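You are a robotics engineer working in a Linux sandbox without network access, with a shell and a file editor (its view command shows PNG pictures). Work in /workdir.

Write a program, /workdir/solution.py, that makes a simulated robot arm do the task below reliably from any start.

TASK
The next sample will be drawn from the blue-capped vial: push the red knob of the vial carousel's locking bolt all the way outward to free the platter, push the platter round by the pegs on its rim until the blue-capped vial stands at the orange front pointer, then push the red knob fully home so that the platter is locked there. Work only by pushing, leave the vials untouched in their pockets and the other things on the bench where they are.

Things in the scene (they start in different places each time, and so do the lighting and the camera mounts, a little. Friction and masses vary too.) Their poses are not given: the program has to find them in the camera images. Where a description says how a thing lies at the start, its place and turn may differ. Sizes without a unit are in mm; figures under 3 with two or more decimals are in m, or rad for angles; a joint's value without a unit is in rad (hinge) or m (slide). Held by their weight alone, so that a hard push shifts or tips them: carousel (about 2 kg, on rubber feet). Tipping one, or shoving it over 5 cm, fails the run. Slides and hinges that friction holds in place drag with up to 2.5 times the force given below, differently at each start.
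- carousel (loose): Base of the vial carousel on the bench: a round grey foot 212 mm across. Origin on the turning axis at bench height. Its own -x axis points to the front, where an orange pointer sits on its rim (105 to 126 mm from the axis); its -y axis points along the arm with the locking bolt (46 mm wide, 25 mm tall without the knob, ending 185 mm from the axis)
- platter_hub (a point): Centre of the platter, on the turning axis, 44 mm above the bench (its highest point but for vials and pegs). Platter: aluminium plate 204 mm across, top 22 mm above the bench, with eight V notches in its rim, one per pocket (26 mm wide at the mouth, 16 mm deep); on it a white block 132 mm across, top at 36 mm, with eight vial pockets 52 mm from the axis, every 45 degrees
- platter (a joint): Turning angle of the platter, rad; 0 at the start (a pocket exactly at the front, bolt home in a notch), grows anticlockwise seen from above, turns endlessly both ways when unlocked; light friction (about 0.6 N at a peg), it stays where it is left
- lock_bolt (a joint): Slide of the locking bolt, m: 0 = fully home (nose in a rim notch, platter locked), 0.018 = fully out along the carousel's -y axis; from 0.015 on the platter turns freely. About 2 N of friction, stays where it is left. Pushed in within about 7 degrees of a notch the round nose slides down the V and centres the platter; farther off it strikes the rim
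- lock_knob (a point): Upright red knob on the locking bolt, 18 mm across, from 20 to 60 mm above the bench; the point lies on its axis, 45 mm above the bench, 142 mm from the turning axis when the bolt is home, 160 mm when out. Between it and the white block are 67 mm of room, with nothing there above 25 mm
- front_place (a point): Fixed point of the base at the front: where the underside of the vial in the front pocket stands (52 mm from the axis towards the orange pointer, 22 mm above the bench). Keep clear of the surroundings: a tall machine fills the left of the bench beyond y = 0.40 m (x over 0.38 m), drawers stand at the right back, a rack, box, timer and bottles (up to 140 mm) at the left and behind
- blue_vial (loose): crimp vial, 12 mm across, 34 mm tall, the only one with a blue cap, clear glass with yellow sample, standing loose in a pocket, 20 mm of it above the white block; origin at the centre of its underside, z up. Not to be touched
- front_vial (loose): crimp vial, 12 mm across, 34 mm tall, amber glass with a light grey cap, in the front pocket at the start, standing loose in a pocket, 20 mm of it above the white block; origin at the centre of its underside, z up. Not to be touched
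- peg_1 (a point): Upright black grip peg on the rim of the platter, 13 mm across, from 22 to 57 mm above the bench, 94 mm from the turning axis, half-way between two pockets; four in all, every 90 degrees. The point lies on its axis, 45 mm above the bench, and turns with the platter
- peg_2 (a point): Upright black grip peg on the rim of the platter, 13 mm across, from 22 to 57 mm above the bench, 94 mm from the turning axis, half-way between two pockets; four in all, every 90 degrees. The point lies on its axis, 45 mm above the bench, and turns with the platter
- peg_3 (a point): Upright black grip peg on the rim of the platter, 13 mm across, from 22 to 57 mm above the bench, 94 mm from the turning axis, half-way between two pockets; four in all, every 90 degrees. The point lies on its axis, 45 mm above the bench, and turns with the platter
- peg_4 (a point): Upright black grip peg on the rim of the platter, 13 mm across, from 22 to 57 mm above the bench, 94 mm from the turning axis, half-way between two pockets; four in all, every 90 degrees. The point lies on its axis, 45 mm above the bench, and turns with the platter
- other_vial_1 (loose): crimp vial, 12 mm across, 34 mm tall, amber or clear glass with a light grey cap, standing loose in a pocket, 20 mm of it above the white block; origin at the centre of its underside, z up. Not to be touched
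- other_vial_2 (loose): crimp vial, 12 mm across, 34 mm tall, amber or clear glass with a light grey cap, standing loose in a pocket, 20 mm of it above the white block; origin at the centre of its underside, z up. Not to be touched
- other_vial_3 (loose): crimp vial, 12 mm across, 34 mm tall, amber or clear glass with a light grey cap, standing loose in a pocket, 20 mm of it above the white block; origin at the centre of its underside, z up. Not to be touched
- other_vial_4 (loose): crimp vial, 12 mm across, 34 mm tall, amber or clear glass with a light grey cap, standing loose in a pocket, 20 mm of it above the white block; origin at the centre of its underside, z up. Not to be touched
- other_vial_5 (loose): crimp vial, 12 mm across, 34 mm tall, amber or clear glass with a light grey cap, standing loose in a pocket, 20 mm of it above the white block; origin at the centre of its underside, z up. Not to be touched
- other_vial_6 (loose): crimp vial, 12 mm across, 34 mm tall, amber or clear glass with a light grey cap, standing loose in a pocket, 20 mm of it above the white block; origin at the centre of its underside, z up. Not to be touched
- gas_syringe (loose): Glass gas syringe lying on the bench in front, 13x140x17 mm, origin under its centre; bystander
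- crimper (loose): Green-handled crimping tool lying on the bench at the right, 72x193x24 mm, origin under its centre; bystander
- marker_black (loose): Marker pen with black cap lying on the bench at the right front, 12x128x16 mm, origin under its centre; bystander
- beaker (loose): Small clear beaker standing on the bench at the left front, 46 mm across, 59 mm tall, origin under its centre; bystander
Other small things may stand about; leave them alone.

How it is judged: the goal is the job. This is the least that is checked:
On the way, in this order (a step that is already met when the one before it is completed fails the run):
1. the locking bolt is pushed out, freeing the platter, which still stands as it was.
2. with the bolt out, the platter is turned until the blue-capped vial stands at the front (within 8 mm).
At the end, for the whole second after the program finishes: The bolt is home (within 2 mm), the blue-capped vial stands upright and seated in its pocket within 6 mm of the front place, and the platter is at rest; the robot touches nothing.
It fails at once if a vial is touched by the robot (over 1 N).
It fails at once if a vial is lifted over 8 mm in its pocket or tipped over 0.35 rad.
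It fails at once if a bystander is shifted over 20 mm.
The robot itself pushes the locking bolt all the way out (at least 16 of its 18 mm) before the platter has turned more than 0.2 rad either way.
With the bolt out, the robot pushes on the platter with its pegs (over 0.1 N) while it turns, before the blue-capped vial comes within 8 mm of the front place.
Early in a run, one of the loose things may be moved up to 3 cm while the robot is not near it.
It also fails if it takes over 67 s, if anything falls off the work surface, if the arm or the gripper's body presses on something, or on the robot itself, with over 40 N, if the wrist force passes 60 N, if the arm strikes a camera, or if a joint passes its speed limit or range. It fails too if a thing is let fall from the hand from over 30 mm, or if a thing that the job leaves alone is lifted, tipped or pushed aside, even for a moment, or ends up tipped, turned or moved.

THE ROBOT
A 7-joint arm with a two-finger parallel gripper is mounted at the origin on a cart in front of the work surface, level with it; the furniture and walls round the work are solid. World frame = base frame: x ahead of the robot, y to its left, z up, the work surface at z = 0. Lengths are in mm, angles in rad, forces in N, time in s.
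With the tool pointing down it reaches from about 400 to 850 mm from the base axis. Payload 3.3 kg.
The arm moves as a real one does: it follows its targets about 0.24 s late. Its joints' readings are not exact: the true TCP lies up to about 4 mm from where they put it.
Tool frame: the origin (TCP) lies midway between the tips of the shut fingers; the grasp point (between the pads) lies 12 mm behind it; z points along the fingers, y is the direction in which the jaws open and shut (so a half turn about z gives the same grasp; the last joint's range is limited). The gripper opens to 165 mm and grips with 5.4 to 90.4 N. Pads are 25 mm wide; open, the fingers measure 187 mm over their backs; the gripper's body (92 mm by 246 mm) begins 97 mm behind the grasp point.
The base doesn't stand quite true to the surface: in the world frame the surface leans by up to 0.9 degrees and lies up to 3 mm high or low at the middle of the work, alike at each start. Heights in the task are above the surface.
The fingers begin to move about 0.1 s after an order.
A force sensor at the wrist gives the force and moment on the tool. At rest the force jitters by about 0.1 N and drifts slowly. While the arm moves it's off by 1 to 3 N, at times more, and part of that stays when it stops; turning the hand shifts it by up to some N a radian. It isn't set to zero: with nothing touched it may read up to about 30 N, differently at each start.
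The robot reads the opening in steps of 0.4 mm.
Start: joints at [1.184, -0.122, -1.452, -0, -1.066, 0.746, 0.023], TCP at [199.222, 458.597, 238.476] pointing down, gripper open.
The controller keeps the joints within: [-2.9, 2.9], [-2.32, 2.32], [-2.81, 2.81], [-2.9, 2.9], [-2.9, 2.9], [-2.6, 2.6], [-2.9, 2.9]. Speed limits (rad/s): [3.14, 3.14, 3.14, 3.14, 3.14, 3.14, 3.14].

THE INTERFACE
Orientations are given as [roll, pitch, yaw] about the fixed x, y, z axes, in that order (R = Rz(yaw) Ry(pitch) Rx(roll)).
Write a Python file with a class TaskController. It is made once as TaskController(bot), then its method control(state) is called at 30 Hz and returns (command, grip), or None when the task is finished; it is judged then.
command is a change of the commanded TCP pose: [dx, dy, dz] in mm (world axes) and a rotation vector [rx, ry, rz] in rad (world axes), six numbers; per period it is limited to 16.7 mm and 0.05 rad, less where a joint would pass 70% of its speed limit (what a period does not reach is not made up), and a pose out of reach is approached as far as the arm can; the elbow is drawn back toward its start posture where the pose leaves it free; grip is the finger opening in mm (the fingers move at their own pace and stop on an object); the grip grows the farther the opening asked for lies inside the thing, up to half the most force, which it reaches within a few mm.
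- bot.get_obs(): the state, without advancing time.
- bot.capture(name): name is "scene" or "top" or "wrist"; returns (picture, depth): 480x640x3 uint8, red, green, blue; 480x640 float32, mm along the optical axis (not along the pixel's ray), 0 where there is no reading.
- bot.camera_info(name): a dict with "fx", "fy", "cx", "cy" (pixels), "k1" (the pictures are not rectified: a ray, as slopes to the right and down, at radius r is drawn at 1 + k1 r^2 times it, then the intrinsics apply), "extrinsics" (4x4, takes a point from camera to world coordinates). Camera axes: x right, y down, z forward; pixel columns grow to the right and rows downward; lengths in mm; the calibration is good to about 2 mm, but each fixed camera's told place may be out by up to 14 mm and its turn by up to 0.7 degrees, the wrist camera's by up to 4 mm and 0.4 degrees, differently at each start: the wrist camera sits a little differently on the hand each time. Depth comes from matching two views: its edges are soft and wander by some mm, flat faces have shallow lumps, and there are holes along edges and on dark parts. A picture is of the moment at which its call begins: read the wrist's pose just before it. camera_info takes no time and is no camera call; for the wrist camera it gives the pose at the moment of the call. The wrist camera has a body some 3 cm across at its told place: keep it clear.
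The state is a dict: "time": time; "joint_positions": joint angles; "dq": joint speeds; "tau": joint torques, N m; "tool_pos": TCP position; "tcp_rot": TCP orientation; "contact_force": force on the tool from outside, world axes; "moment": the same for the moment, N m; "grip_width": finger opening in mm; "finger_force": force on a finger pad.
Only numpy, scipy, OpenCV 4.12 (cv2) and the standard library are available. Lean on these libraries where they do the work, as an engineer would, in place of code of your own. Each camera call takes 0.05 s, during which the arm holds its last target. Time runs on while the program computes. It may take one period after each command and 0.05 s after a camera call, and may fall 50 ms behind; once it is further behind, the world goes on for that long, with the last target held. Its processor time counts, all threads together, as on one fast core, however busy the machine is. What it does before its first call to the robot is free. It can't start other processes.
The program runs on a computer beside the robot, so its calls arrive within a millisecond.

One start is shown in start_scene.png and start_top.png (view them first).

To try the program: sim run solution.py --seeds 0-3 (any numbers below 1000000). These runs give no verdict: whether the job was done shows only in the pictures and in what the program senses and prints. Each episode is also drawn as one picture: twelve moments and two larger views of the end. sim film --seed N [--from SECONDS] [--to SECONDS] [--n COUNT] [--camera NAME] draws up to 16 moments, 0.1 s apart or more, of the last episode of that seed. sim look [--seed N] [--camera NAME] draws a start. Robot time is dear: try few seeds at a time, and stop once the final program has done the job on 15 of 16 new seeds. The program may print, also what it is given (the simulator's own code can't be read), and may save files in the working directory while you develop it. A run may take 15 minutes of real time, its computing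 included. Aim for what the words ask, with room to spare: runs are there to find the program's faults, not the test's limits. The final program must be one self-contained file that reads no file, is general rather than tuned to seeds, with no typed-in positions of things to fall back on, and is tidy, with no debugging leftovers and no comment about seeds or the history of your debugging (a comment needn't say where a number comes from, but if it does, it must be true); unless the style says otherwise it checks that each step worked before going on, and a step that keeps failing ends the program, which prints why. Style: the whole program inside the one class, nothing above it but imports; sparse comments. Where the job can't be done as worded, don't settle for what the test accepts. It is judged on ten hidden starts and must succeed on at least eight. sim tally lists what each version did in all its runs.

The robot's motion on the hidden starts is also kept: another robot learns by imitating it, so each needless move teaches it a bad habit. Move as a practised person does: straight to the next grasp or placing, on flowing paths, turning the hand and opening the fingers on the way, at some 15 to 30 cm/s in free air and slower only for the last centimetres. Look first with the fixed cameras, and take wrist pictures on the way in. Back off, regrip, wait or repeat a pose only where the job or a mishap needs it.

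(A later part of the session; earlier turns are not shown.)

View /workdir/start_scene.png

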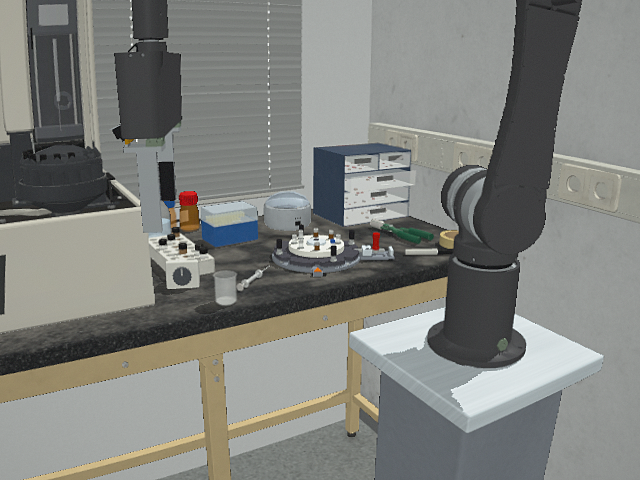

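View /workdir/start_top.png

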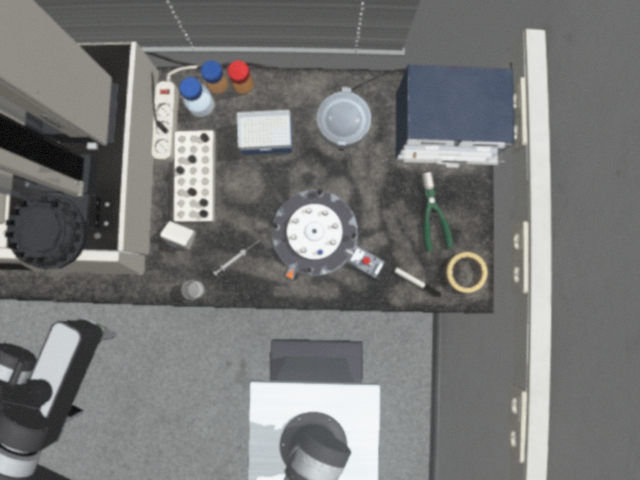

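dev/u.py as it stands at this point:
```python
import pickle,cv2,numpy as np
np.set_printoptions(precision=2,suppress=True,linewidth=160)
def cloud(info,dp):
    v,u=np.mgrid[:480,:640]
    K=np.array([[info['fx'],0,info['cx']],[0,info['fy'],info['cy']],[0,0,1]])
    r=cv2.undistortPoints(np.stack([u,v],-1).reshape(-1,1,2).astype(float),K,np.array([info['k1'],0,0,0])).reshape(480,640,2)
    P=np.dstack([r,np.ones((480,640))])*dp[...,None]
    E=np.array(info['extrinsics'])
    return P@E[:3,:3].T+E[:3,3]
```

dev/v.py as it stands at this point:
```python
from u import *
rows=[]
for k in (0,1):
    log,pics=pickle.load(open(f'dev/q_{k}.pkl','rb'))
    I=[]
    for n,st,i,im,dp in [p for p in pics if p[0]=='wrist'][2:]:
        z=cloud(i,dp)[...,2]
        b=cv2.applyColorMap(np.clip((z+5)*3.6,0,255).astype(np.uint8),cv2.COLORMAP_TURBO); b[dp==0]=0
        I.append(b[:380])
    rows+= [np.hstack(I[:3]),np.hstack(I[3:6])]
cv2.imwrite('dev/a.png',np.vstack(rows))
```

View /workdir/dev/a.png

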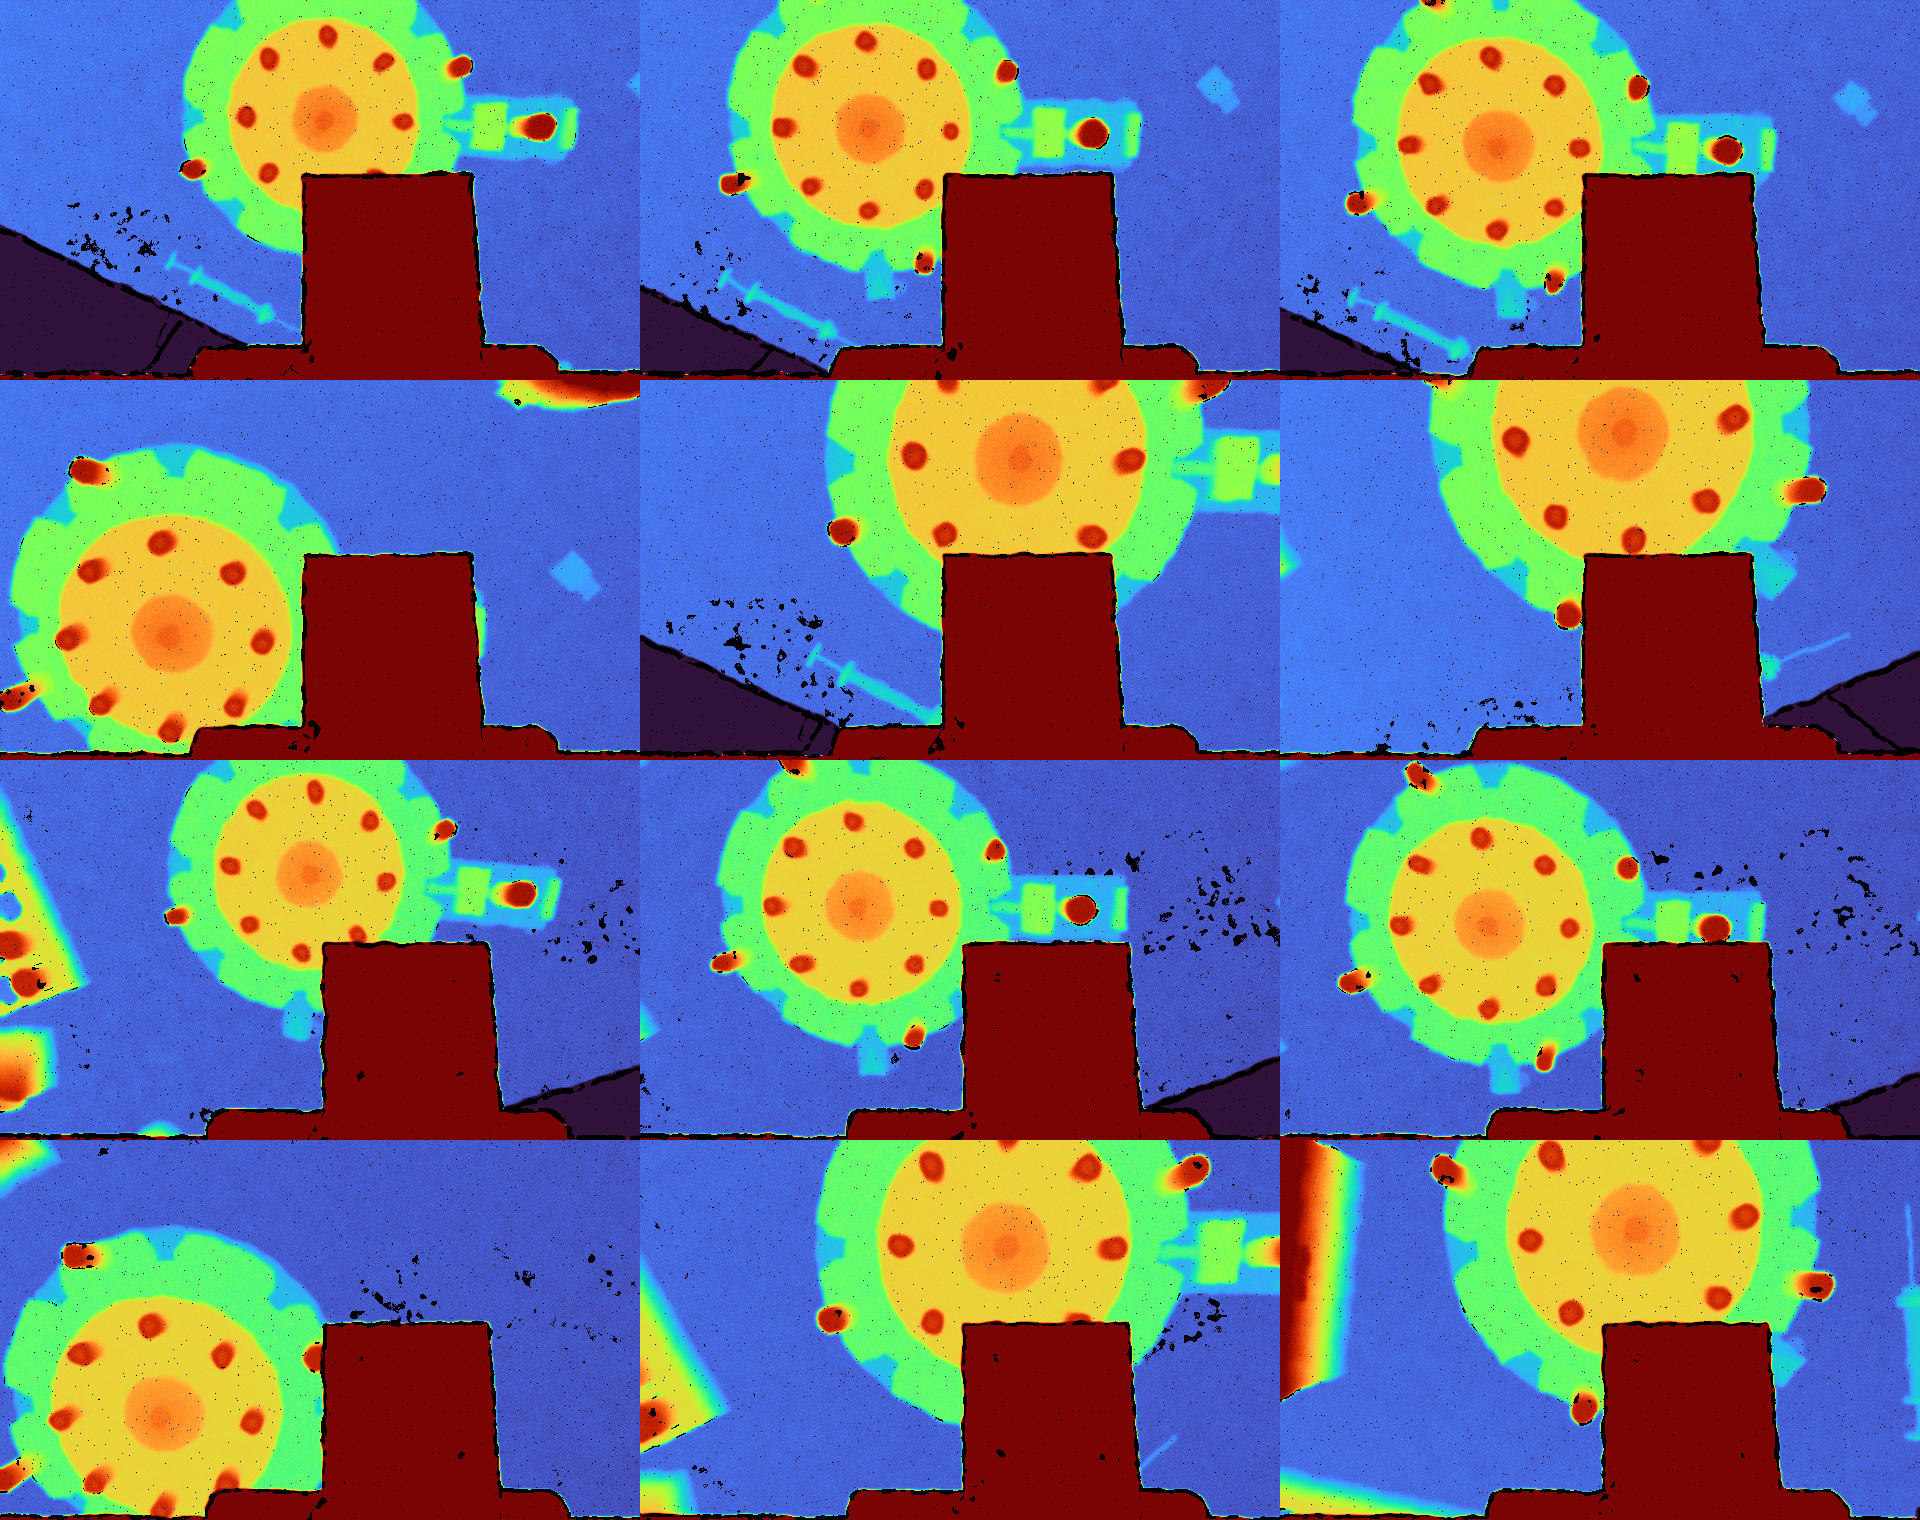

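```bash
cd /workdir; mkdir -p dev/looks; for s in $(seq 0 47); do p=$(sim look --seed $s --camera top | awk '{print $2}'); mv $p dev/looks/$s.png; done
cat > dev/v.py <<'E'
from u import *
d=pickle.load(open('dev/p_0.pkl','rb'))
def feats(im):
    f=im.astype(np.float32); g=f.min(2)
    red=cv2.GaussianBlur(f[...,0]-f[...,1:].max(2),(0,0),2); red[:150]=0; red[:,:280]=0
    v,u=np.unravel_index(red.argmax(),red.shape); K=(u,v)
    yy,xx=np.mgrid[-45:46,-45:46]; r=np.hypot(xx,yy); a=(r<26)*1.;b=((r>30)&(r<41))*1.
    sc=cv2.filter2D(g,-1,a/a.sum()-b/b.sum()); Y,X=np.mgrid[:480,:640]; sc[abs(np.hypot(X-u,Y-v)-60)>10]=0
    v,u=np.unravel_index(sc.argmax(),sc.shape); C=(u,v)
    bl=cv2.GaussianBlur(f[...,2]-f[...,:2].max(2),(0,0),1); bl[np.hypot(X-u,Y-v)>30]=0
    v,u=np.unravel_index(bl.argmax(),sc.shape)
    return np.float32([C,K,(u,v)])
i,ref,dp=d['top']; P=cloud(i,cv2.medianBlur(dp,5))
def gr(im):
    g=cv2.cvtColor(im,cv2.COLOR_RGB2GRAY).astype(np.float32); g=np.log(cv2.GaussianBlur(g,(0,0),2)+5); return g-cv2.GaussianBlur(g,(0,0),15)
G=gr(ref)
mask=np.zeros((480,640),np.uint8); mask[50:320,140:520]=1
for s in range(48):
    im=cv2.imread(f'dev/looks/{s}.png')[...,::-1].copy(); g=gr(im)
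    r=cv2.matchTemplate(g,G[70:170,300:500],cv2.TM_CCOEFF_NORMED); _,_,_,l=cv2.minMaxLoc(r)
    W=np.float32([[1,0,300-l[0]],[0,1,70-l[1]]])
    cc,W=cv2.findTransformECC(g,G,W,cv2.MOTION_AFFINE,(3,60,1e-5),mask,5)
    F=feats(im)@W[:,:2].T+W[:,2]
    Kk=np.array([[i['fx'],0,i['cx']],[0,i['fy'],i['cy']],[0,0,1]])
    r=cv2.undistortPoints(F[:,None],Kk,np.array([i['k1'],0,0,0]))[:,0]; E=i['extrinsics']
    r=np.c_[r,np.ones(3)]@E[:3,:3].T; Q=E[:3,3]+r*((np.array([55,75,70])-E[2,3])/r[:,2])[:,None]
    q=Q[:,0]+1j*Q[:,1]; u=(q[1]-q[0])/abs(q[1]-q[0]); th=np.angle(u*1j)
    print(s,'%.2f'%cc,Q[0,:2].round(),'th %.0f'%np.degrees(th),'k %.1f'%(np.angle((q[2]-q[0])/(u*-1j))/np.pi*4),'outer',np.round(q[0]+188*u))
z=P[...,2]; b=np.zeros((500,500,3),np.uint8)
m=(z>60)&(dp>0)
for p in P[m][np.argsort(z[m])]:
    a,c=int((900-p[0])*1.5),int((-50-p[1])*1.5)
    if 0<=a<500 and 0<=c<500: cv2.circle(b,(c,a),2,[int(x) for x in cv2.applyColorMap(np.uint8([[min(p[2],255)]]),cv2.COLORMAP_TURBO)[0,0]],-1)
for x in range(600,900,50): cv2.putText(b,str(x),(0,int((900-x)*1.5)),0,.4,(255,255,255)); cv2.line(b,(30,int((900-x)*1.5)),(500,int((900-x)*1.5)),(90,90,90))
for y in range(-100,-400,-50): cv2.putText(b,str(y),(int((-50-y)*1.5),490),0,.4,(255,255,255)); cv2.line(b,(int((-50-y)*1.5),0),(int((-50-y)*1.5),480),(90,90,90))
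cv2.imwrite('dev/a.png',b)
for x in range(650,730,8): 
    m=(abs(P[...,0]-x)<4)&(abs(P[...,1]+260)<30); print(x,np.percentile(z[m],[10,50,90]) if m.any() else None)
E
python3 dev/v.py
```

View /workdir/dev/a.png

```text
0 0.80 [549.  58.] th -28 k 2.0 outer (461-108j)
1 0.81 [524.  47.] th 26 k 1.0 outer (607-122j)
2 0.78 [566.  57.] th -24 k 2.9 outer (490-115j)
3 1.00 [550. -40.] th 4 k 1.0 outer (564-228j)
4 0.85 [546. -10.] th -24 k 3.0 outer (469-181j)
5 0.85 [549. -46.] th -13 k -0.9 outer (506-230j)
6 0.79 [568.  89.] th -8 k 3.0 outer (542-97j)
7 0.86 [584. -22.] th -16 k -2.0 outer (532-203j)
8 0.80 [517.  73.] th 16 k -2.0 outer (570-108j)
9 0.78 [499.  62.] th 15 k 3.0 outer (547-120j)
10 0.82 [524.  69.] th -20 k -3.0 outer (459-107j)
11 0.78 [598.  -6.] th -28 k -3.0 outer (511-173j)
12 0.80 [545.  79.] th -19 k 4.0 outer (482-98j)
13 0.84 [541.  24.] th -14 k 3.0 outer (496-159j)
14 0.79 [579.  45.] th 20 k 1.0 outer (644-131j)
15 0.82 [556.   3.] th -26 k 1.0 outer (473-166j)
16 0.84 [523. -28.] th -9 k -3.0 outer (492-214j)
17 0.81 [568.  55.] th -7 k 4.0 outer (544-131j)
18 0.83 [552.  15.] th -25 k 2.0 outer (473-155j)
19 0.85 [554.   9.] th -26 k -2.0 outer (473-160j)
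20 0.78 [589. -56.] th 1 k -1.1 outer (592-244j)
21 0.81 [591.  -3.] th -24 k -3.0 outer (513-174j)
22 0.86 [572. -27.] th 7 k -3.9 outer (595-214j)
23 0.81 [527. -18.] th -22 k 4.0 outer (458-193j)
24 0.77 [590. -48.] th 0 k -2.0 outer (591-236j)
25 0.82 [557.  -7.] th -9 k 3.0 outer (527-193j)
26 0.77 [570.  88.] th 12 k 4.0 outer (608-96j)
27 0.78 [550.  94.] th -10 k 3.0 outer (517-91j)
28 0.79 [524.  37.] th -27 k -3.0 outer (439-131j)
29 0.82 [548.  66.] th -14 k 1.1 outer (503-117j)
30 0.83 [529. -64.] th 5 k -2.0 outer (547-252j)
31 0.84 [570. -12.] th -4 k -3.9 outer (556-200j)
32 0.82 [538.   8.] th -10 k -3.0 outer (505-177j)
33 0.84 [531. -37.] th -16 k 1.0 outer (480-218j)
34 0.84 [565.   1.] th 8 k -2.0 outer (592-186j)
35 0.81 [533.  49.] th 26 k -1.0 outer (614-120j)
36 0.84 [540.  22.] th -7 k 2.0 outer (518-165j)
37 0.85 [507. -42.] th 11 k 1.0 outer (544-226j)
38 0.80 [579. -65.] th 8 k -2.0 outer (605-251j)
39 0.84 [550. -15.] th -12 k 2.0 outer (510-198j)
40 0.82 [562.  28.] th -26 k 1.0 outer (481-142j)
41 0.81 [528.  38.] th 18 k -2.0 outer (586-140j)
42 0.79 [588. -69.] th 10 k 2.0 outer (619-255j)
43 0.83 [545. -18.] th 19 k -1.9 outer (605-196j)
44 0.77 [577.  60.] th 27 k -4.0 outer (661-108j)
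45 0.78 [537.  59.] th 17 k 1.0 outer (592-121j)
46 0.81 [505. -63.] th 6 k -2.0 outer (526-249j)
47 0.86 [565.  29.] th -23 k -3.0 outer (492-144j)
650 [16.25 17.58 19.15]
658 [16.49 17.46 19.7 ]
666 [15.55 18.05 24.5 ]
674 [ 16.35  18.3  137.24]
682 [ 15.76 110.13 136.96]
690 [ 18.08  48.45 132.59]
698 [121.32 122.21 124.67]
706 [121.96 163.98 192.54]
714 [129.47 206.72 216.1 ]
722 [217.   218.53 220.08]
```

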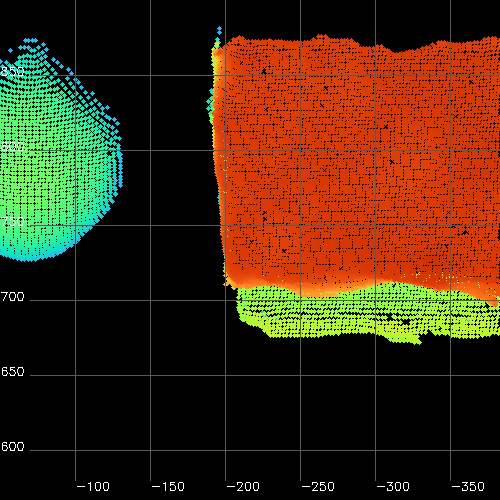

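```bash
cd /workdir; cat > solution.py <<'E'
from collections import deque
from itertools import product

import cv2
import numpy as np
from scipy.interpolate import BSpline


class TaskController:
    """Unbolts the carousel, turns the blue vial to the front and bolts it, pushing with the shut fingers.

    Points in the plane are complex numbers. The carousel frame has its origin on the turning axis at
    bench height and its real axis along the bolt. A waypoint is (point, height, heading, speed) in
    that frame; the heading is the direction of the jaw axis, with the wrist camera on its left.
    """

    QUARTER, PITCH, FRONT = np.pi / 2, np.pi / 4, -np.pi / 2
    BLOCK_RADIUS, BLOCK_TOP, VIAL_RING = 66.0, 36.0, 52.0
    PEG_RING, PEG_RADIUS = 94.0, 6.5
    KNOB_HOME, KNOB_OUT, KNOB_RADIUS = 142.0, 160.0, 9.0

    FINGER_HALF = (11.0, 12.5)  # shut fingers, along and across the jaw axis
    FINGER_LENGTH = 109.0
    BODY = np.array([123 - 32j, 123 + 32j, 20 + 62j, -20 + 62j, -123 + 32j, -123 - 32j])
    ROLL_LIMIT = 2.7

    PUSH_HEIGHT, HOP_HEIGHT = 37.0, 85.0
    GAP = 13.0
    CLEARANCE = 35.0
    FAST, DESCENT, TURN, TOUCH, CREEP = 260.0, 130.0, 110.0, 30.0, 8.0
    ACCELERATION, SPIN = 550.0, 1.25
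    STOP_FORCE, BUMP_FORCE = 8.0, 14.0
    ALIGNED = np.radians(3.0)
    ATTEMPTS = 3

    def __init__(self, bot):
        self.bot = bot
        self.state = None
        self.rays = {}
        self.forces = deque(maxlen=20)
        self.job = self.run()

    def control(self, state):
        self.dt = np.clip(state["time"] - self.state["time"], 1 / 30, 0.09) if self.state else 1 / 30
        self.state = state
        self.forces.append(np.array(state["contact_force"]))
        return next(self.job, None)

    # The job

    def run(self):
        self.take_up_pose()
        try:
            self.survey()
        except RuntimeError as fault:
            print(f"Stopped: {fault}.")
            return
        for attempt in range(self.ATTEMPTS):
            try:
                if attempt:
                    yield from self.look_again()
                yield from self.unlock()
                yield from self.turn()
                yield from self.lock()
                print("Done: the platter is locked with the blue-capped vial at the front.")
                return
            except RuntimeError as fault:
                print(f"Attempt {attempt + 1} failed: {fault}.")
                yield from self.withdraw()
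        print("Stopped: no attempts left.")

    def unlock(self):
        if self.knob is not None and self.knob > self.KNOB_OUT - 1.5:
            return
        start = self.here()

        def way_in(heading):
            end = self.beside_knob(self.KNOB_OUT, 1, heading)
            entry = end - (self.KNOB_OUT - self.KNOB_HOME) - self.GAP
            way = [start]
            if self.knob is None:
                # Passing in front of the carousel keeps it in the wrist camera's free field.
                way += [((start[0] - 75j) / 2 + 10j, start[1], start[2] / 3, self.FAST),
                        (70 - 85j, 165, heading / 2, self.FAST)]
            return way + [(entry - 6, 100, heading, self.DESCENT),
                          (entry - 6, self.PUSH_HEIGHT, heading, 2 * self.TOUCH),
                          (entry + 3, self.PUSH_HEIGHT, heading, self.TOUCH),
                          (end, self.PUSH_HEIGHT, heading, self.TOUCH)]

        way = self.choose([(abs(h), way_in(h)) for h in np.radians([0, -15, 15, -30, 30])])
        ranges = [210, 150, 100] if self.knob is None else []
        for step in self.follow(way[:-1]):
            yield step
            point, height, _ = self.measured()
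            if ranges and np.hypot(abs(point - way[-2][0]), height - self.PUSH_HEIGHT) < ranges[0]:
                ranges.pop(0)
                self.look(relocate=True)
            if self.here()[1] < self.HOP_HEIGHT and (self.knob is None or self.peg is None):
                raise RuntimeError("the wrist camera did not find the carousel on the way in")
        short = yield from self.press(way[-1], 1)
        if abs(short) > 8:
            raise RuntimeError(f"the bolt stopped {short:.0f} mm before its outer end")
        self.knob_out_felt = self.KNOB_OUT - short

    def turn(self):
        for _ in range(3):
            angle = self.wrap(self.FRONT - self.blue)
            if abs(angle) < self.ALIGNED:
                return
            yield from self.push_peg(angle)
        if abs(self.wrap(self.FRONT - self.blue)) > self.ALIGNED:
            raise RuntimeError("the blue vial does not come to the front")

    def push_peg(self, angle):
        start = self.here()
        options = []
        for turn in [angle] + [angle - np.copysign(2 * np.pi, angle)] * int(abs(angle) > 3):
            for n, side, first, last in product(range(4), range(-4, 5), (0, -0.35, 0.35), (0, -0.25, 0.25)):
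                peg = self.wrap(self.blue + self.peg + n * self.QUARTER)
                headings = peg + side * self.QUARTER + np.array([first, turn + last])
                if max(abs(headings)) < np.pi:
                    options.append((turn, peg, headings))
        plans = [self.plan_push(start, *option) for option in options]
        raise RuntimeError
E
echo
```

```bash
cd /workdir; cat > solution.py <<'E'
from collections import deque
from itertools import permutations, product

import cv2
import numpy as np
from scipy import ndimage
from scipy.interpolate import BSpline


class TaskController:
    """Unbolts the carousel, turns the blue vial to the front and bolts it, pushing with shut fingers.

    Points in the plane are complex numbers. The carousel frame has its origin on the turning axis
    at bench height and its real axis along the bolt. A waypoint is (point, height, heading, speed)
    in that frame; the heading is the direction of the jaw axis, with the wrist camera on its left.
    """

    QUARTER, PITCH, FRONT = np.pi / 2, np.pi / 4, -np.pi / 2
    BLOCK_RADIUS, BLOCK_TOP, VIAL_RING = 66.0, 36.0, 52.0
    PEG_RING, PEG_RADIUS = 94.0, 6.5
    KNOB_HOME, KNOB_OUT, KNOB_RADIUS = 142.0, 160.0, 9.0

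    FINGER_BACK, FINGER_SIDE, FINGER_LENGTH = 11.0, 12.5, 109.0
    BODY = np.array([123 - 32j, 123 + 32j, 20 + 62j, -20 + 62j, -123 + 32j, -123 - 32j])
    ROLL_LIMIT = 2.7

    PUSH_HEIGHT, HOP_HEIGHT, GAP, CLEARANCE = 36.0, 95.0, 15.0, 35.0
    FAST, DESCENT, TURN, TOUCH, CREEP = 270.0, 150.0, 130.0, 35.0, 8.0
    ACCELERATION, SPIN = 600.0, 1.25
    STOP_FORCE, BUMP_FORCE = 8.0, 14.0
    ALIGNED = np.radians(3.0)
    ATTEMPTS = 3

    def __init__(self, bot):
        self.bot = bot
        self.state = None
        self.rays = {}
        self.forces = deque(maxlen=20)
        self.knob = self.peg = None
        self.level = self.twist = 0.0
        self.job = self.run()

    def control(self, state):
        elapsed = state["time"] - self.state["time"] if self.state else 0.0
        self.dt = np.clip(elapsed, 1 / 30, 0.09)
        self.state = state
        self.forces.append(complex(*state["contact_force"][:2]))
        return next(self.job, None)

    # The job

    def run(self):
        self.target = self.tool_pose()
        try:
            self.survey()
        except RuntimeError as fault:
            print(f"Stopped: {fault}.")
            return
        for attempt in range(1, self.ATTEMPTS + 1):
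            try:
                if attempt > 1:
                    yield from self.look_again()
                yield from self.unlock()
                yield from self.turn()
                yield from self.lock()
                print("Done: the platter is locked with the blue-capped vial at the front.")
                return
            except RuntimeError as fault:
                print(f"Attempt {attempt} failed: {fault}.")
                yield from self.withdraw()
        print("Stopped: no attempts left.")

    def unlock(self):
        start, unseen = self.begin(), self.knob is None
        if not unseen and self.knob > self.KNOB_OUT - 1.5:
            return

        def way_in(heading):
            end = self.KNOB_OUT - self.knob_reach(heading)
            entry = end - (self.KNOB_OUT - self.KNOB_HOME) - self.GAP
            # Coming in past the front keeps the carousel clear of the bracket in the wrist picture.
            sweep = [(start[0] / 2 - 20 + 25j, start[1], start[2] / 3, self.FAST),
                     (70 - 85j, 165, heading / 2, self.FAST)]
            return [start, *sweep * unseen,
                    (entry, self.HOP_HEIGHT, heading, self.DESCENT),
                    (entry, self.PUSH_HEIGHT, heading, self.DESCENT),
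                    (entry + 8, self.PUSH_HEIGHT, heading, self.TOUCH),
                    (end, self.PUSH_HEIGHT, heading, self.TOUCH)]

        *way, end = self.choose([(2 * abs(h), way_in(h)) for h in (0, -0.25, 0.25, -0.5, 0.5)])
        ranges = [215, 150] * unseen
        for step in self.follow(way, self.TOUCH):
            yield step
            point, height, _ = self.local(self.tool_pose())
            if ranges and np.hypot(abs(point - way[-1][0]), height - self.PUSH_HEIGHT) < ranges[0]:
                ranges.pop(0)
                self.look(self.blue, relocate=True)
            if self.local(self.target)[1] < 75 and (self.knob is None or self.peg is None):
                raise RuntimeError("the wrist camera did not find the carousel on the way in")
        short = yield from self.press(end, 1)
        if short > 9:
            raise RuntimeError(f"the bolt stuck {short:.0f} mm before its outer stop")
        self.centre -= short * np.exp(1j * self.bolt)

    def turn(self):
        for _ in range(3):
            if abs(self.turn_left()) < self.ALIGNED:
                break
            yield from self.push_peg(self.turn_left())
        self.twist = 0.0
        if abs(self.turn_left()) >= self.ALIGNED:
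            raise RuntimeError("the blue-capped vial does not come to the front")

    def push_peg(self, angle):
        start = self.begin()
        turns = [angle, angle - np.copysign(2 * np.pi, angle)] if abs(angle) > 3 else [angle]
        pegs = self.blue + self.peg + self.QUARTER * np.arange(4)
        slants = (0, -0.3, 0.3)
        way = self.choose([self.peg_way(start, *option)
                           for option in product(turns, pegs, (0, 1), slants, slants)])
        end = way[-1][0]
        sense = np.sign(np.angle(end / way[-2][0]))
        self.away = -1j * sense * end / abs(end)

        def finger_left():
            return np.angle(end / self.local(self.tool_pose(), self.seen_frame())[0])

        def correct():
            left = finger_left()
            if not self.look(self.FRONT - left + self.twist):
                return False
            twist = self.turn_left() - left
            if abs(twist) > 0.2:
                raise RuntimeError("the platter does not follow the fingers")
            self.twist = twist
            return True

        # One picture during the push trims its end point, one after it checks the result.
        trimmed = abs(angle) < 0.7
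        for step in self.follow(way):
            yield step
            low = self.local(self.tool_pose())[1] < self.PUSH_HEIGHT + 8
            if not trimmed and low and 0 < sense * finger_left() < 0.5:
                trimmed = True
                correct()
        yield from self.arrive(way[-1])
        if not correct():
            raise RuntimeError("the wrist camera did not see the platter after the turn")

    def lock(self):
        start = self.begin()

        def way_in(heading):
            end = self.KNOB_HOME + self.knob_reach(heading)
            entry = end + (self.KNOB_OUT - self.KNOB_HOME) + self.GAP
            return [*self.hop(start, entry, heading),
                    (entry - 8, self.PUSH_HEIGHT, heading, self.TOUCH),
                    (end, self.PUSH_HEIGHT, heading, self.TOUCH)]

        *way, end = self.choose([(2 * abs(slant), way_in(side * self.QUARTER + slant))
                                 for side in (0, -1, 1) for slant in (0, -0.25, 0.25, -0.5, 0.5)])
        yield from self.follow(way, self.TOUCH)
        short = yield from self.press(end, -1)
        if short > 4:
            raise RuntimeError(f"the bolt stuck {short:.0f} mm before home")
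        yield from self.withdraw()

    def withdraw(self):
        self.twist = 0.0
        start = point, height, heading, _ = self.begin()
        point += 10 * self.away
        way = [start, (point, height + 3, heading, self.DESCENT),
               (point, max(height + 10, self.HOP_HEIGHT), heading, self.DESCENT)]
        yield from self.follow(way, guarded=False)
        yield from self.arrive(way[-1])

    def look_again(self):
        self.target = self.tool_pose()
        start = self.begin()
        view = (95 - 70j, 170, 0, self.FAST)
        yield from self.follow([start, (start[0], 170, start[2], self.FAST), view])
        yield from self.arrive(view)
        self.knob = self.blue = None
        if not self.look(None, relocate=True) or self.knob is None or self.peg is None:
            raise RuntimeError("the wrist camera does not find the carousel")

    def turn_left(self):
        return self.wrap(self.FRONT - self.blue)

    # Planning

    def knob_reach(self, heading):
        """From the TCP to the axis of the knob when it lies mid-face on the fingers, outwards."""
        side = round(heading / self.QUARTER)
        half = self.FINGER_SIDE if side % 2 else self.FINGER_BACK
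        return (self.KNOB_RADIUS + half) * np.exp(1j * (heading - side * self.QUARTER))

    def hop(self, start, entry, heading):
        point, height, start_heading, _ = start
        point += 9 * self.away
        rise = [(point, height + 3, start_heading, self.DESCENT),
                (point, self.HOP_HEIGHT, start_heading, self.FAST)]
        return [start, *rise * int(height < self.HOP_HEIGHT),
                (entry, self.HOP_HEIGHT, heading, self.FAST),
                (entry, self.PUSH_HEIGHT, heading, self.DESCENT)]

    def peg_way(self, start, turn, peg, side, first_slant, last_slant):
        """Cost and way of a push in which the hand turns along, so that a flat face drives the peg."""
        sense = np.sign(turn)
        count = 2 + int(abs(turn) / 0.25)
        angles = peg + np.linspace(0, turn, count)
        slants = np.linspace(first_slant, last_slant, count)
        headings = angles + side * self.QUARTER + slants
        headings += self.wrap(headings.mean()) - headings.mean()
        reach = self.PEG_RADIUS + (self.FINGER_BACK if side else self.FINGER_SIDE)
        points = np.exp(1j * angles) * (self.PEG_RING + 2 - 1j * sense * reach * np.exp(1j * slants))
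        push = [(p, self.PUSH_HEIGHT, h, self.TURN) for p, h in zip(points, headings)]
        push[0] = (*push[0][:3], self.TOUCH)
        entry = points[0] * np.exp(-1j * sense * self.GAP / self.PEG_RING)

        point, height, heading, _ = start
        ahead = sense * self.wrap(peg - np.angle(point))
        if height > self.PUSH_HEIGHT + 8 or not 0 < ahead < self.QUARTER:
            lead, extra = self.hop(start, entry, headings[0]), 0.8
        elif abs(point - points[0]) < self.GAP:
            lead, extra = [start], 0.0
        else:
            between = 108 * np.exp(1j * (np.angle(point) + 0.3 * np.angle(entry / point)))
            lead, extra = [start, (between, self.PUSH_HEIGHT, (heading + headings[0]) / 2, self.DESCENT),
                           (entry, self.PUSH_HEIGHT, headings[0], self.DESCENT / 2)], 0.0
        onward = abs(points[-1] - self.KNOB_OUT) / self.FAST
        return extra + onward + 0.3 * abs(first_slant) + abs(last_slant), lead + push

    def choose(self, options):
        """The quickest way, counting its extra cost and any want of room for the hand."""
        def duration(way):
            return sum(max(np.hypot(abs(b[0] - a[0]), b[1] - a[1]) / b[3], abs(b[2] - a[2]) / self.SPIN)
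                       for a, b in zip(way, way[1:]))

        best, least = None, np.inf
        for cost, way in sorted(((c + duration(w), w) for c, w in options), key=lambda o: o[0]):
            if cost >= least:
                break
            cost += 0.1 * max(0.0, self.CLEARANCE - self.room(way))
            if cost < least:
                best, least = way, cost
        if best is None:
            raise RuntimeError("no way lies within the wrist's range")
        return best

    def room(self, way):
        """Least gap between the gripper's body and tall things along a way; -inf past the wrist's range."""
        x, y, z, heading, _ = self.trace(way, 30).T
        points = self.centre + (x + 1j * y) * np.exp(1j * self.bolt)
        heading = heading + self.bolt
        if max(abs(np.angle(points) - heading - self.QUARTER)) > self.ROLL_LIMIT:
            return -np.inf
        # Either the top camera is off or the carousel has moved since its picture: allow for both.
        tall = np.r_[self.tall, self.tall + self.centre - self.surveyed_centre]
        near = (tall - points[:, None]) * np.exp(-1j * heading)[:, None]
        normals = -1j * (np.roll(self.BODY, -1) - self.BODY)
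        beside = ((near[..., None] - self.BODY) * abs(normals) / normals).real.max(axis=2)
        above = z[:, None] + self.FINGER_LENGTH - np.tile(self.tall_heights, 2)
        return np.where(above > 15, np.inf, beside).min(initial=np.inf)

    @staticmethod
    def trace(way, count):
        rows = np.array([(p.real, p.imag, *rest) for p, *rest in way], float)
        degree = min(2, len(rows) - 1)
        knots = np.r_[[0] * degree, np.linspace(0, 1, len(rows) - degree + 1), [1] * degree]
        return BSpline(knots, rows, degree)(np.linspace(0, 1, count))

    # Motion

    def follow(self, way, end_speed=0.0, guarded=True):
        path = self.trace(way, 16 * len(way))
        steps = np.diff(path[:, :4] * [1, 1, 1, 50], axis=0)
        lengths = np.linalg.norm(steps, axis=1) + 1e-6
        bends = np.linalg.norm(np.diff(steps / lengths[:, None], axis=0), axis=1) / lengths[1:]
        spins = abs(np.diff(path[:, 3])) / lengths
        limits = np.min([path[1:-1, 4], np.sqrt(self.ACCELERATION / (bends + 1e-9)),
                         self.SPIN / (spins[1:] + 1e-9)], axis=0)
        squares = np.r_[0.0, limits, end_speed] ** 2
        gain = 2 * self.ACCELERATION * np.r_[0.0, np.cumsum(lengths)]
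        squares = np.minimum(np.minimum.accumulate(squares - gain) + gain,
                             np.minimum.accumulate((squares + gain)[::-1])[::-1] - gain)
        speeds = np.sqrt(np.maximum(squares, 1.0))
        times = np.r_[0.0, np.cumsum(2 * lengths / (speeds[1:] + speeds[:-1]))]
        clock, rest = 0.0, deque(maxlen=20)
        while clock < times[-1]:
            clock += self.dt
            x, y, z, heading = (np.interp(clock, times, column) for column in path.T[:4])
            yield self.command(complex(x, y), z, heading)
            if clock > 0.5:
                rest.append(np.array(self.state["contact_force"]))
                if guarded and np.linalg.norm(rest[-1] - rest[0]) > self.BUMP_FORCE:
                    raise RuntimeError("the hand bumped into something")

    def arrive(self, waypoint):
        for _ in range(15):
            if np.linalg.norm(self.tool_pose()[:2] - self.target[:2]) < 2.0 and max(abs(self.state["dq"])) < 0.05:
                return
            yield self.command(*waypoint[:3])

    def press(self, end, sense):
        """Drives the knob along the bolt until it meets a stop; returns how far short of `end` that is."""
        goal, height, heading, _ = end
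        self.away = -sense
        rest = np.mean(list(self.forces)[-8:])
        point = self.local(self.target)[0]
        while -sense * ((self.forces[-1] - rest) * np.exp(-1j * self.bolt)).real < self.STOP_FORCE:
            left = sense * (goal - point).real
            if left < -14:
                raise RuntimeError("the fingers missed the knob")
            point += sense * self.dt * np.clip(4 * (left - 2), self.CREEP, self.TOUCH)
            yield self.command(point, height, heading)
        reached = self.local(self.tool_pose())[0].real
        yield self.command(complex(reached - 2 * sense, point.imag), height, heading)
        return sense * (goal.real - reached)

    def command(self, point, height, heading):
        # The frame in use glides towards the latest estimate, so corrections bend the path gently.
        self.frame += (self.seen_frame(self.twist) - self.frame) * min(1.0, 5 * self.dt)
        x, y, level, bolt = self.frame
        point = complex(x, y) + point * np.exp(1j * bolt)
        step = np.array([point.real, point.imag, height + level, heading + bolt]) - self.target
        step /= max(1.0, np.linalg.norm(step[:3]) / 16, abs(step[3]) / 0.048)
        self.target = self.target + step
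        return [*step[:3], 0.0, 0.0, step[3]], 0.0

    def begin(self):
        """Adopts the latest estimate as the frame and gives the present target as a waypoint in it."""
        self.frame = self.seen_frame(self.twist)
        return (*self.local(self.target), self.FAST)

    def seen_frame(self, twist=0.0):
        return np.array([self.centre.real, self.centre.imag, self.level, self.bolt + twist])

    def local(self, pose, frame=None):
        x, y, z, heading = pose - (self.frame if frame is None else frame)
        return complex(x, y) * np.exp(-1j * (pose[3] - heading)), z, heading

    def tool_pose(self):
        heading = self.wrap(self.state["tcp_rot"][2] + np.pi) - self.QUARTER
        return np.r_[self.state["tool_pos"], heading]

    @staticmethod
    def wrap(angle, period=2 * np.pi):
        return (angle + period / 2) % period - period / 2

    # Vision

    def view(self, name, stride):
        """Colours, points in the plane, heights (NaN where unread) and the width of a pixel at depth."""
        info = self.bot.camera_info(name)
        picture, depth = (image[::stride, ::stride] for image in self.bot.capture(name))
        if name not in self.rays:
            pixels = stride * np.indices(depth.shape, np.float32)[::-1].reshape(2, -1).T
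            matrix = np.array([[info["fx"], 0, info["cx"]], [0, info["fy"], info["cy"]], [0, 0, 1]])
            slopes = cv2.undistortPoints(pixels[:, None].copy(), matrix, np.array([info["k1"], 0, 0, 0]))
            self.rays[name] = cv2.convertPointsToHomogeneous(slopes).reshape(*depth.shape, 3)
        depth = np.where(depth > 0, depth, np.float32("nan"))
        x, y, z = cv2.split(cv2.transform(self.rays[name] * depth[..., None], np.array(info["extrinsics"])[:3]))
        return picture.astype(np.float32), x + 1j * y, z, depth * stride / info["fx"]

    def survey(self):
        """Rough pose of the carousel, the blue vial's pocket and the tall things, from the top camera."""
        colour, points, z, pixel = self.view("top", 1)
        bench = abs(z) < 35
        if not bench.any():
            raise RuntimeError("the top camera does not see the bench")
        height = z - np.median(z[bench])
        scale = np.median(pixel[bench])
        red, green, blue = cv2.split(colour)

        span = int(100 / scale)
        radius = scale * np.hypot(*np.mgrid[-span:span + 1, -span:span + 1])
        disc, ring = radius < self.BLOCK_RADIUS - 4, (radius > self.BLOCK_RADIUS + 6) & (radius < 98)
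        white = np.minimum(red, blue) * (height < 70)
        block = cv2.filter2D(white, -1, disc / disc.sum() - ring / ring.sum())

        knobs = (red > 1.8 * np.maximum(green, blue)) & (red > 50) & (height > 25) & (height < 85)
        labels, count = ndimage.label(knobs)
        found = []
        for label in np.flatnonzero(np.bincount(labels[knobs], minlength=count + 1) >= 8):
            knob = points[labels == label].mean()
            fit = block * (abs(abs(points - knob) - self.KNOB_HOME) < 12)
            found.append((fit.max(), complex(points.flat[fit.argmax()]), complex(knob)))
        contrast, centre, knob = max(found, key=lambda f: f[0], default=(0, 0, 0))
        if contrast < 25:
            raise RuntimeError("the top camera does not see the carousel")
        self.centre = self.surveyed_centre = centre
        self.bolt = self.wrap(np.angle(knob - centre) + self.QUARTER) - self.QUARTER

        distance = abs(points - centre)
        blueness = cv2.blur(blue - red, (3, 3)) * (abs(distance - self.VIAL_RING) < 10)
        if blueness.max() < 25:
            raise RuntimeError("the top camera does not see a blue cap")
        self.blue = np.angle(points.flat[blueness.argmax()] - centre) - self.bolt

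        tall = (height > self.FINGER_LENGTH + self.PUSH_HEIGHT - 15) & (distance < 350)
        cells, cell = np.unique(np.round(points[tall] / 12), return_inverse=True)
        self.tall, self.tall_heights = 12 * cells, np.zeros(len(cells))
        np.maximum.at(self.tall_heights, cell, height[tall])
        self.away = 0

    def look(self, expected, relocate=False):
        """Updates the blue vial's angle, and the carousel's pose if asked, from a wrist picture.

        When the blue cap is hidden, the pocket nearest the expected angle is taken for it.
        """
        level, posts, colours = self.find_posts()
        fit = self.fit_platter(posts)
        if fit is None:
            return False
        centre, pocket = fit
        offsets = posts - centre
        red, green, blue = colours.T
        knobs = offsets[(red > 1.8 * green) & (abs(offsets) > 130) & (abs(offsets) < 172)]
        caps = offsets[(blue > 1.4 * red) & (abs(abs(offsets) - self.VIAL_RING) < 5)]
        pegs = offsets[abs(abs(offsets) - self.PEG_RING) < 5]
        if not len(caps) and expected is None:
            return False
        if relocate:
            self.centre, self.level = centre, level
            if len(knobs):
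                self.knob = abs(knobs[0])
                self.bolt += self.wrap(np.angle(knobs[0]) - self.bolt)
        if len(caps):
            expected = np.angle(caps[0]) - self.bolt
        self.blue = expected + self.wrap(pocket - self.bolt - expected, self.PITCH)
        if relocate and len(pegs):
            lead = self.wrap(np.angle(pegs[0]) - self.bolt - self.blue, self.QUARTER)
            self.peg = np.copysign(self.PITCH / 2, lead)
        return True

    def find_posts(self):
        """Bench level, and place and colour of every cap, peg or knob top in full view of the wrist."""
        colour, points, z, pixel = self.view("wrist", 2)
        distance = abs(points - self.centre)
        bench = (distance > 125) & (distance < 260) & (abs(z) < 16)
        block = (distance < 125) & (abs(z - np.median(z[bench]) - self.BLOCK_TOP) < 5) if bench.any() else bench
        if block.sum() < 300:
            return 0.0, np.zeros(0, complex), np.zeros((0, 3))
        level = float(np.median(z[block])) - self.BLOCK_TOP
        tops = (z > level + 49) & (z < level + 68) & (distance < 240)
        hidden = ndimage.binary_dilation(z > level + 100, iterations=3, border_value=1)
        labels, _ = ndimage.label(ndimage.binary_dilation(tops))
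        posts, colours = [], []
        for label, box in enumerate(ndimage.find_objects(labels), 1):
            top = (labels[box] == label) & tops[box]
            if 40 < (pixel[box][top] ** 2).sum() < 600 and not hidden[box][top].any():
                posts.append(points[box][top].mean())
                colours.append(np.median(colour[box][top], axis=0))
        return level, np.array(posts, complex), np.reshape(colours, (-1, 3))

    def fit_platter(self, posts):
        """Centre and the direction of one pocket, from the pattern of vials and pegs; None if too few."""
        pockets = np.exp(1j * self.PITCH * np.arange(8))
        pattern = np.r_[self.VIAL_RING * pockets, self.PEG_RING * pockets * np.exp(0.5j * self.PITCH)]
        chord = pattern[1] - pattern[0]
        seen = model = []
        for a, b in permutations(posts, 2):
            if abs(abs(b - a) - abs(chord)) < 4:
                placed = a + (pattern - pattern[0]) * (b - a) / abs(b - a) * abs(chord) / chord
                misses = abs(posts[:, None] - placed)
                matched = misses.min(axis=1) < 6
                if matched.sum() > len(seen):
                    seen, model = posts[matched], pattern[misses.argmin(axis=1)[matched]]
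        if len(seen) < 3:
            return None
        pocket = np.angle(np.vdot(model - model.mean(), seen - seen.mean()))
        return seen.mean() - model.mean() * np.exp(1j * pocket), pocket
E
cat > dev/off.py <<'E'
import sys,time; sys.path.insert(0,'/workdir')
from u import *
from solution import TaskController as T
class Bot:
    def camera_info(s,n): return s.p[0]
    def capture(s,n): return s.p[1],s.p[2]
b=Bot()
for k in range(4):
    d=pickle.load(open(f'dev/p_{k}.pkl','rb')); c=T(b); b.p=d['top']; t=time.time(); c.survey()
    print(np.round(c.centre,1),np.degrees([c.bolt,c.blue]),len(c.tall),'%.3f'%(time.time()-t))
for k in (0,1):
    log,pics=pickle.load(open(f'dev/q_{k}.pkl','rb')); c=T(b); b.p=pics[0][2:]; c.survey()
    print('top',np.round(c.centre,1),np.degrees([c.bolt,c.blue]))
    for p in pics:
        if p[0]=='wrist':
            b.p=p[2:]; t=time.time(); ok=c.look(c.blue,True); t=time.time()-t
            print(ok,np.round(c.centre,1),'%.1f'%c.level,np.degrees([c.bolt,c.blue,c.peg or 0]),c.knob,len(c.find_posts()[1]),'%.3f'%t)
E
python3 dev/off.py
```

```text
(549.3-39.9j) [-85.57 -44.44] 131 0.185
(574.5+73j) [-113.65   44.77] 55 0.155
(515.8+76.3j) [-64.21 -45.73] 25 0.157
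(556.3+70.2j) [-117.82    0.58] 35 0.175
top (515.8+76.3j) [-64.21 -45.73]
True (520.8+62.3j) 4.5 [-64.21 -45.8  -22.5 ] None 8 0.022
True (522.3+62j) 4.5 [-64.21 -45.53 -22.5 ] None 6 0.014
True (524+61.6j) 4.5 [-64.75 -44.89 -22.5 ] 139.78143626705196 9 0.011
True (524.7+61.8j) 4.5 [-64.78 -44.89 -22.5 ] 139.76819862068498 12 0.013
True (524.8+62.1j) 4.5 [-64.78 -44.76 -22.5 ] 140.3269306476489 12 0.013
True (525+62.5j) 4.6 [-64.78 -45.25 -22.5 ] 140.3269306476489 9 0.012
True (523.9+61.2j) 4.3 [-64.78 -45.03 -22.5 ] 140.3269306476489 4 0.013
True (525.3+63.4j) 4.4 [-64.78 -44.96 -22.5 ] 140.3269306476489 5 0.013
top (574.5+73j) [-113.65   44.77]
True (560.6+68.5j) 3.6 [-113.65   44.31  -22.5 ] None 10 0.021
True (561.6+68.9j) 3.4 [-114.01   44.76  -22.5 ] 139.47160887888828 13 0.012
True (562.4+69j) 3.2 [-114.04   44.94  -22.5 ] 140.06055215891593 11 0.012
True (563.6+68.9j) 3.1 [-114.01   44.93  -22.5 ] 140.30484096782845 12 0.013
True (563.7+69j) 3.0 [-114.01   44.92  -22.5 ] 140.30484096782845 11 0.013
True (564.2+70j) 2.9 [-114.01   44.66  -22.5 ] 140.30484096782845 7 0.012
True (561.7+70.2j) 3.2 [-114.01   44.81  -22.5 ] 140.30484096782845 7 0.012
True (562.3+73j) 3.1 [-114.01   44.96  -22.5 ] 140.30484096782845 7 0.011
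```

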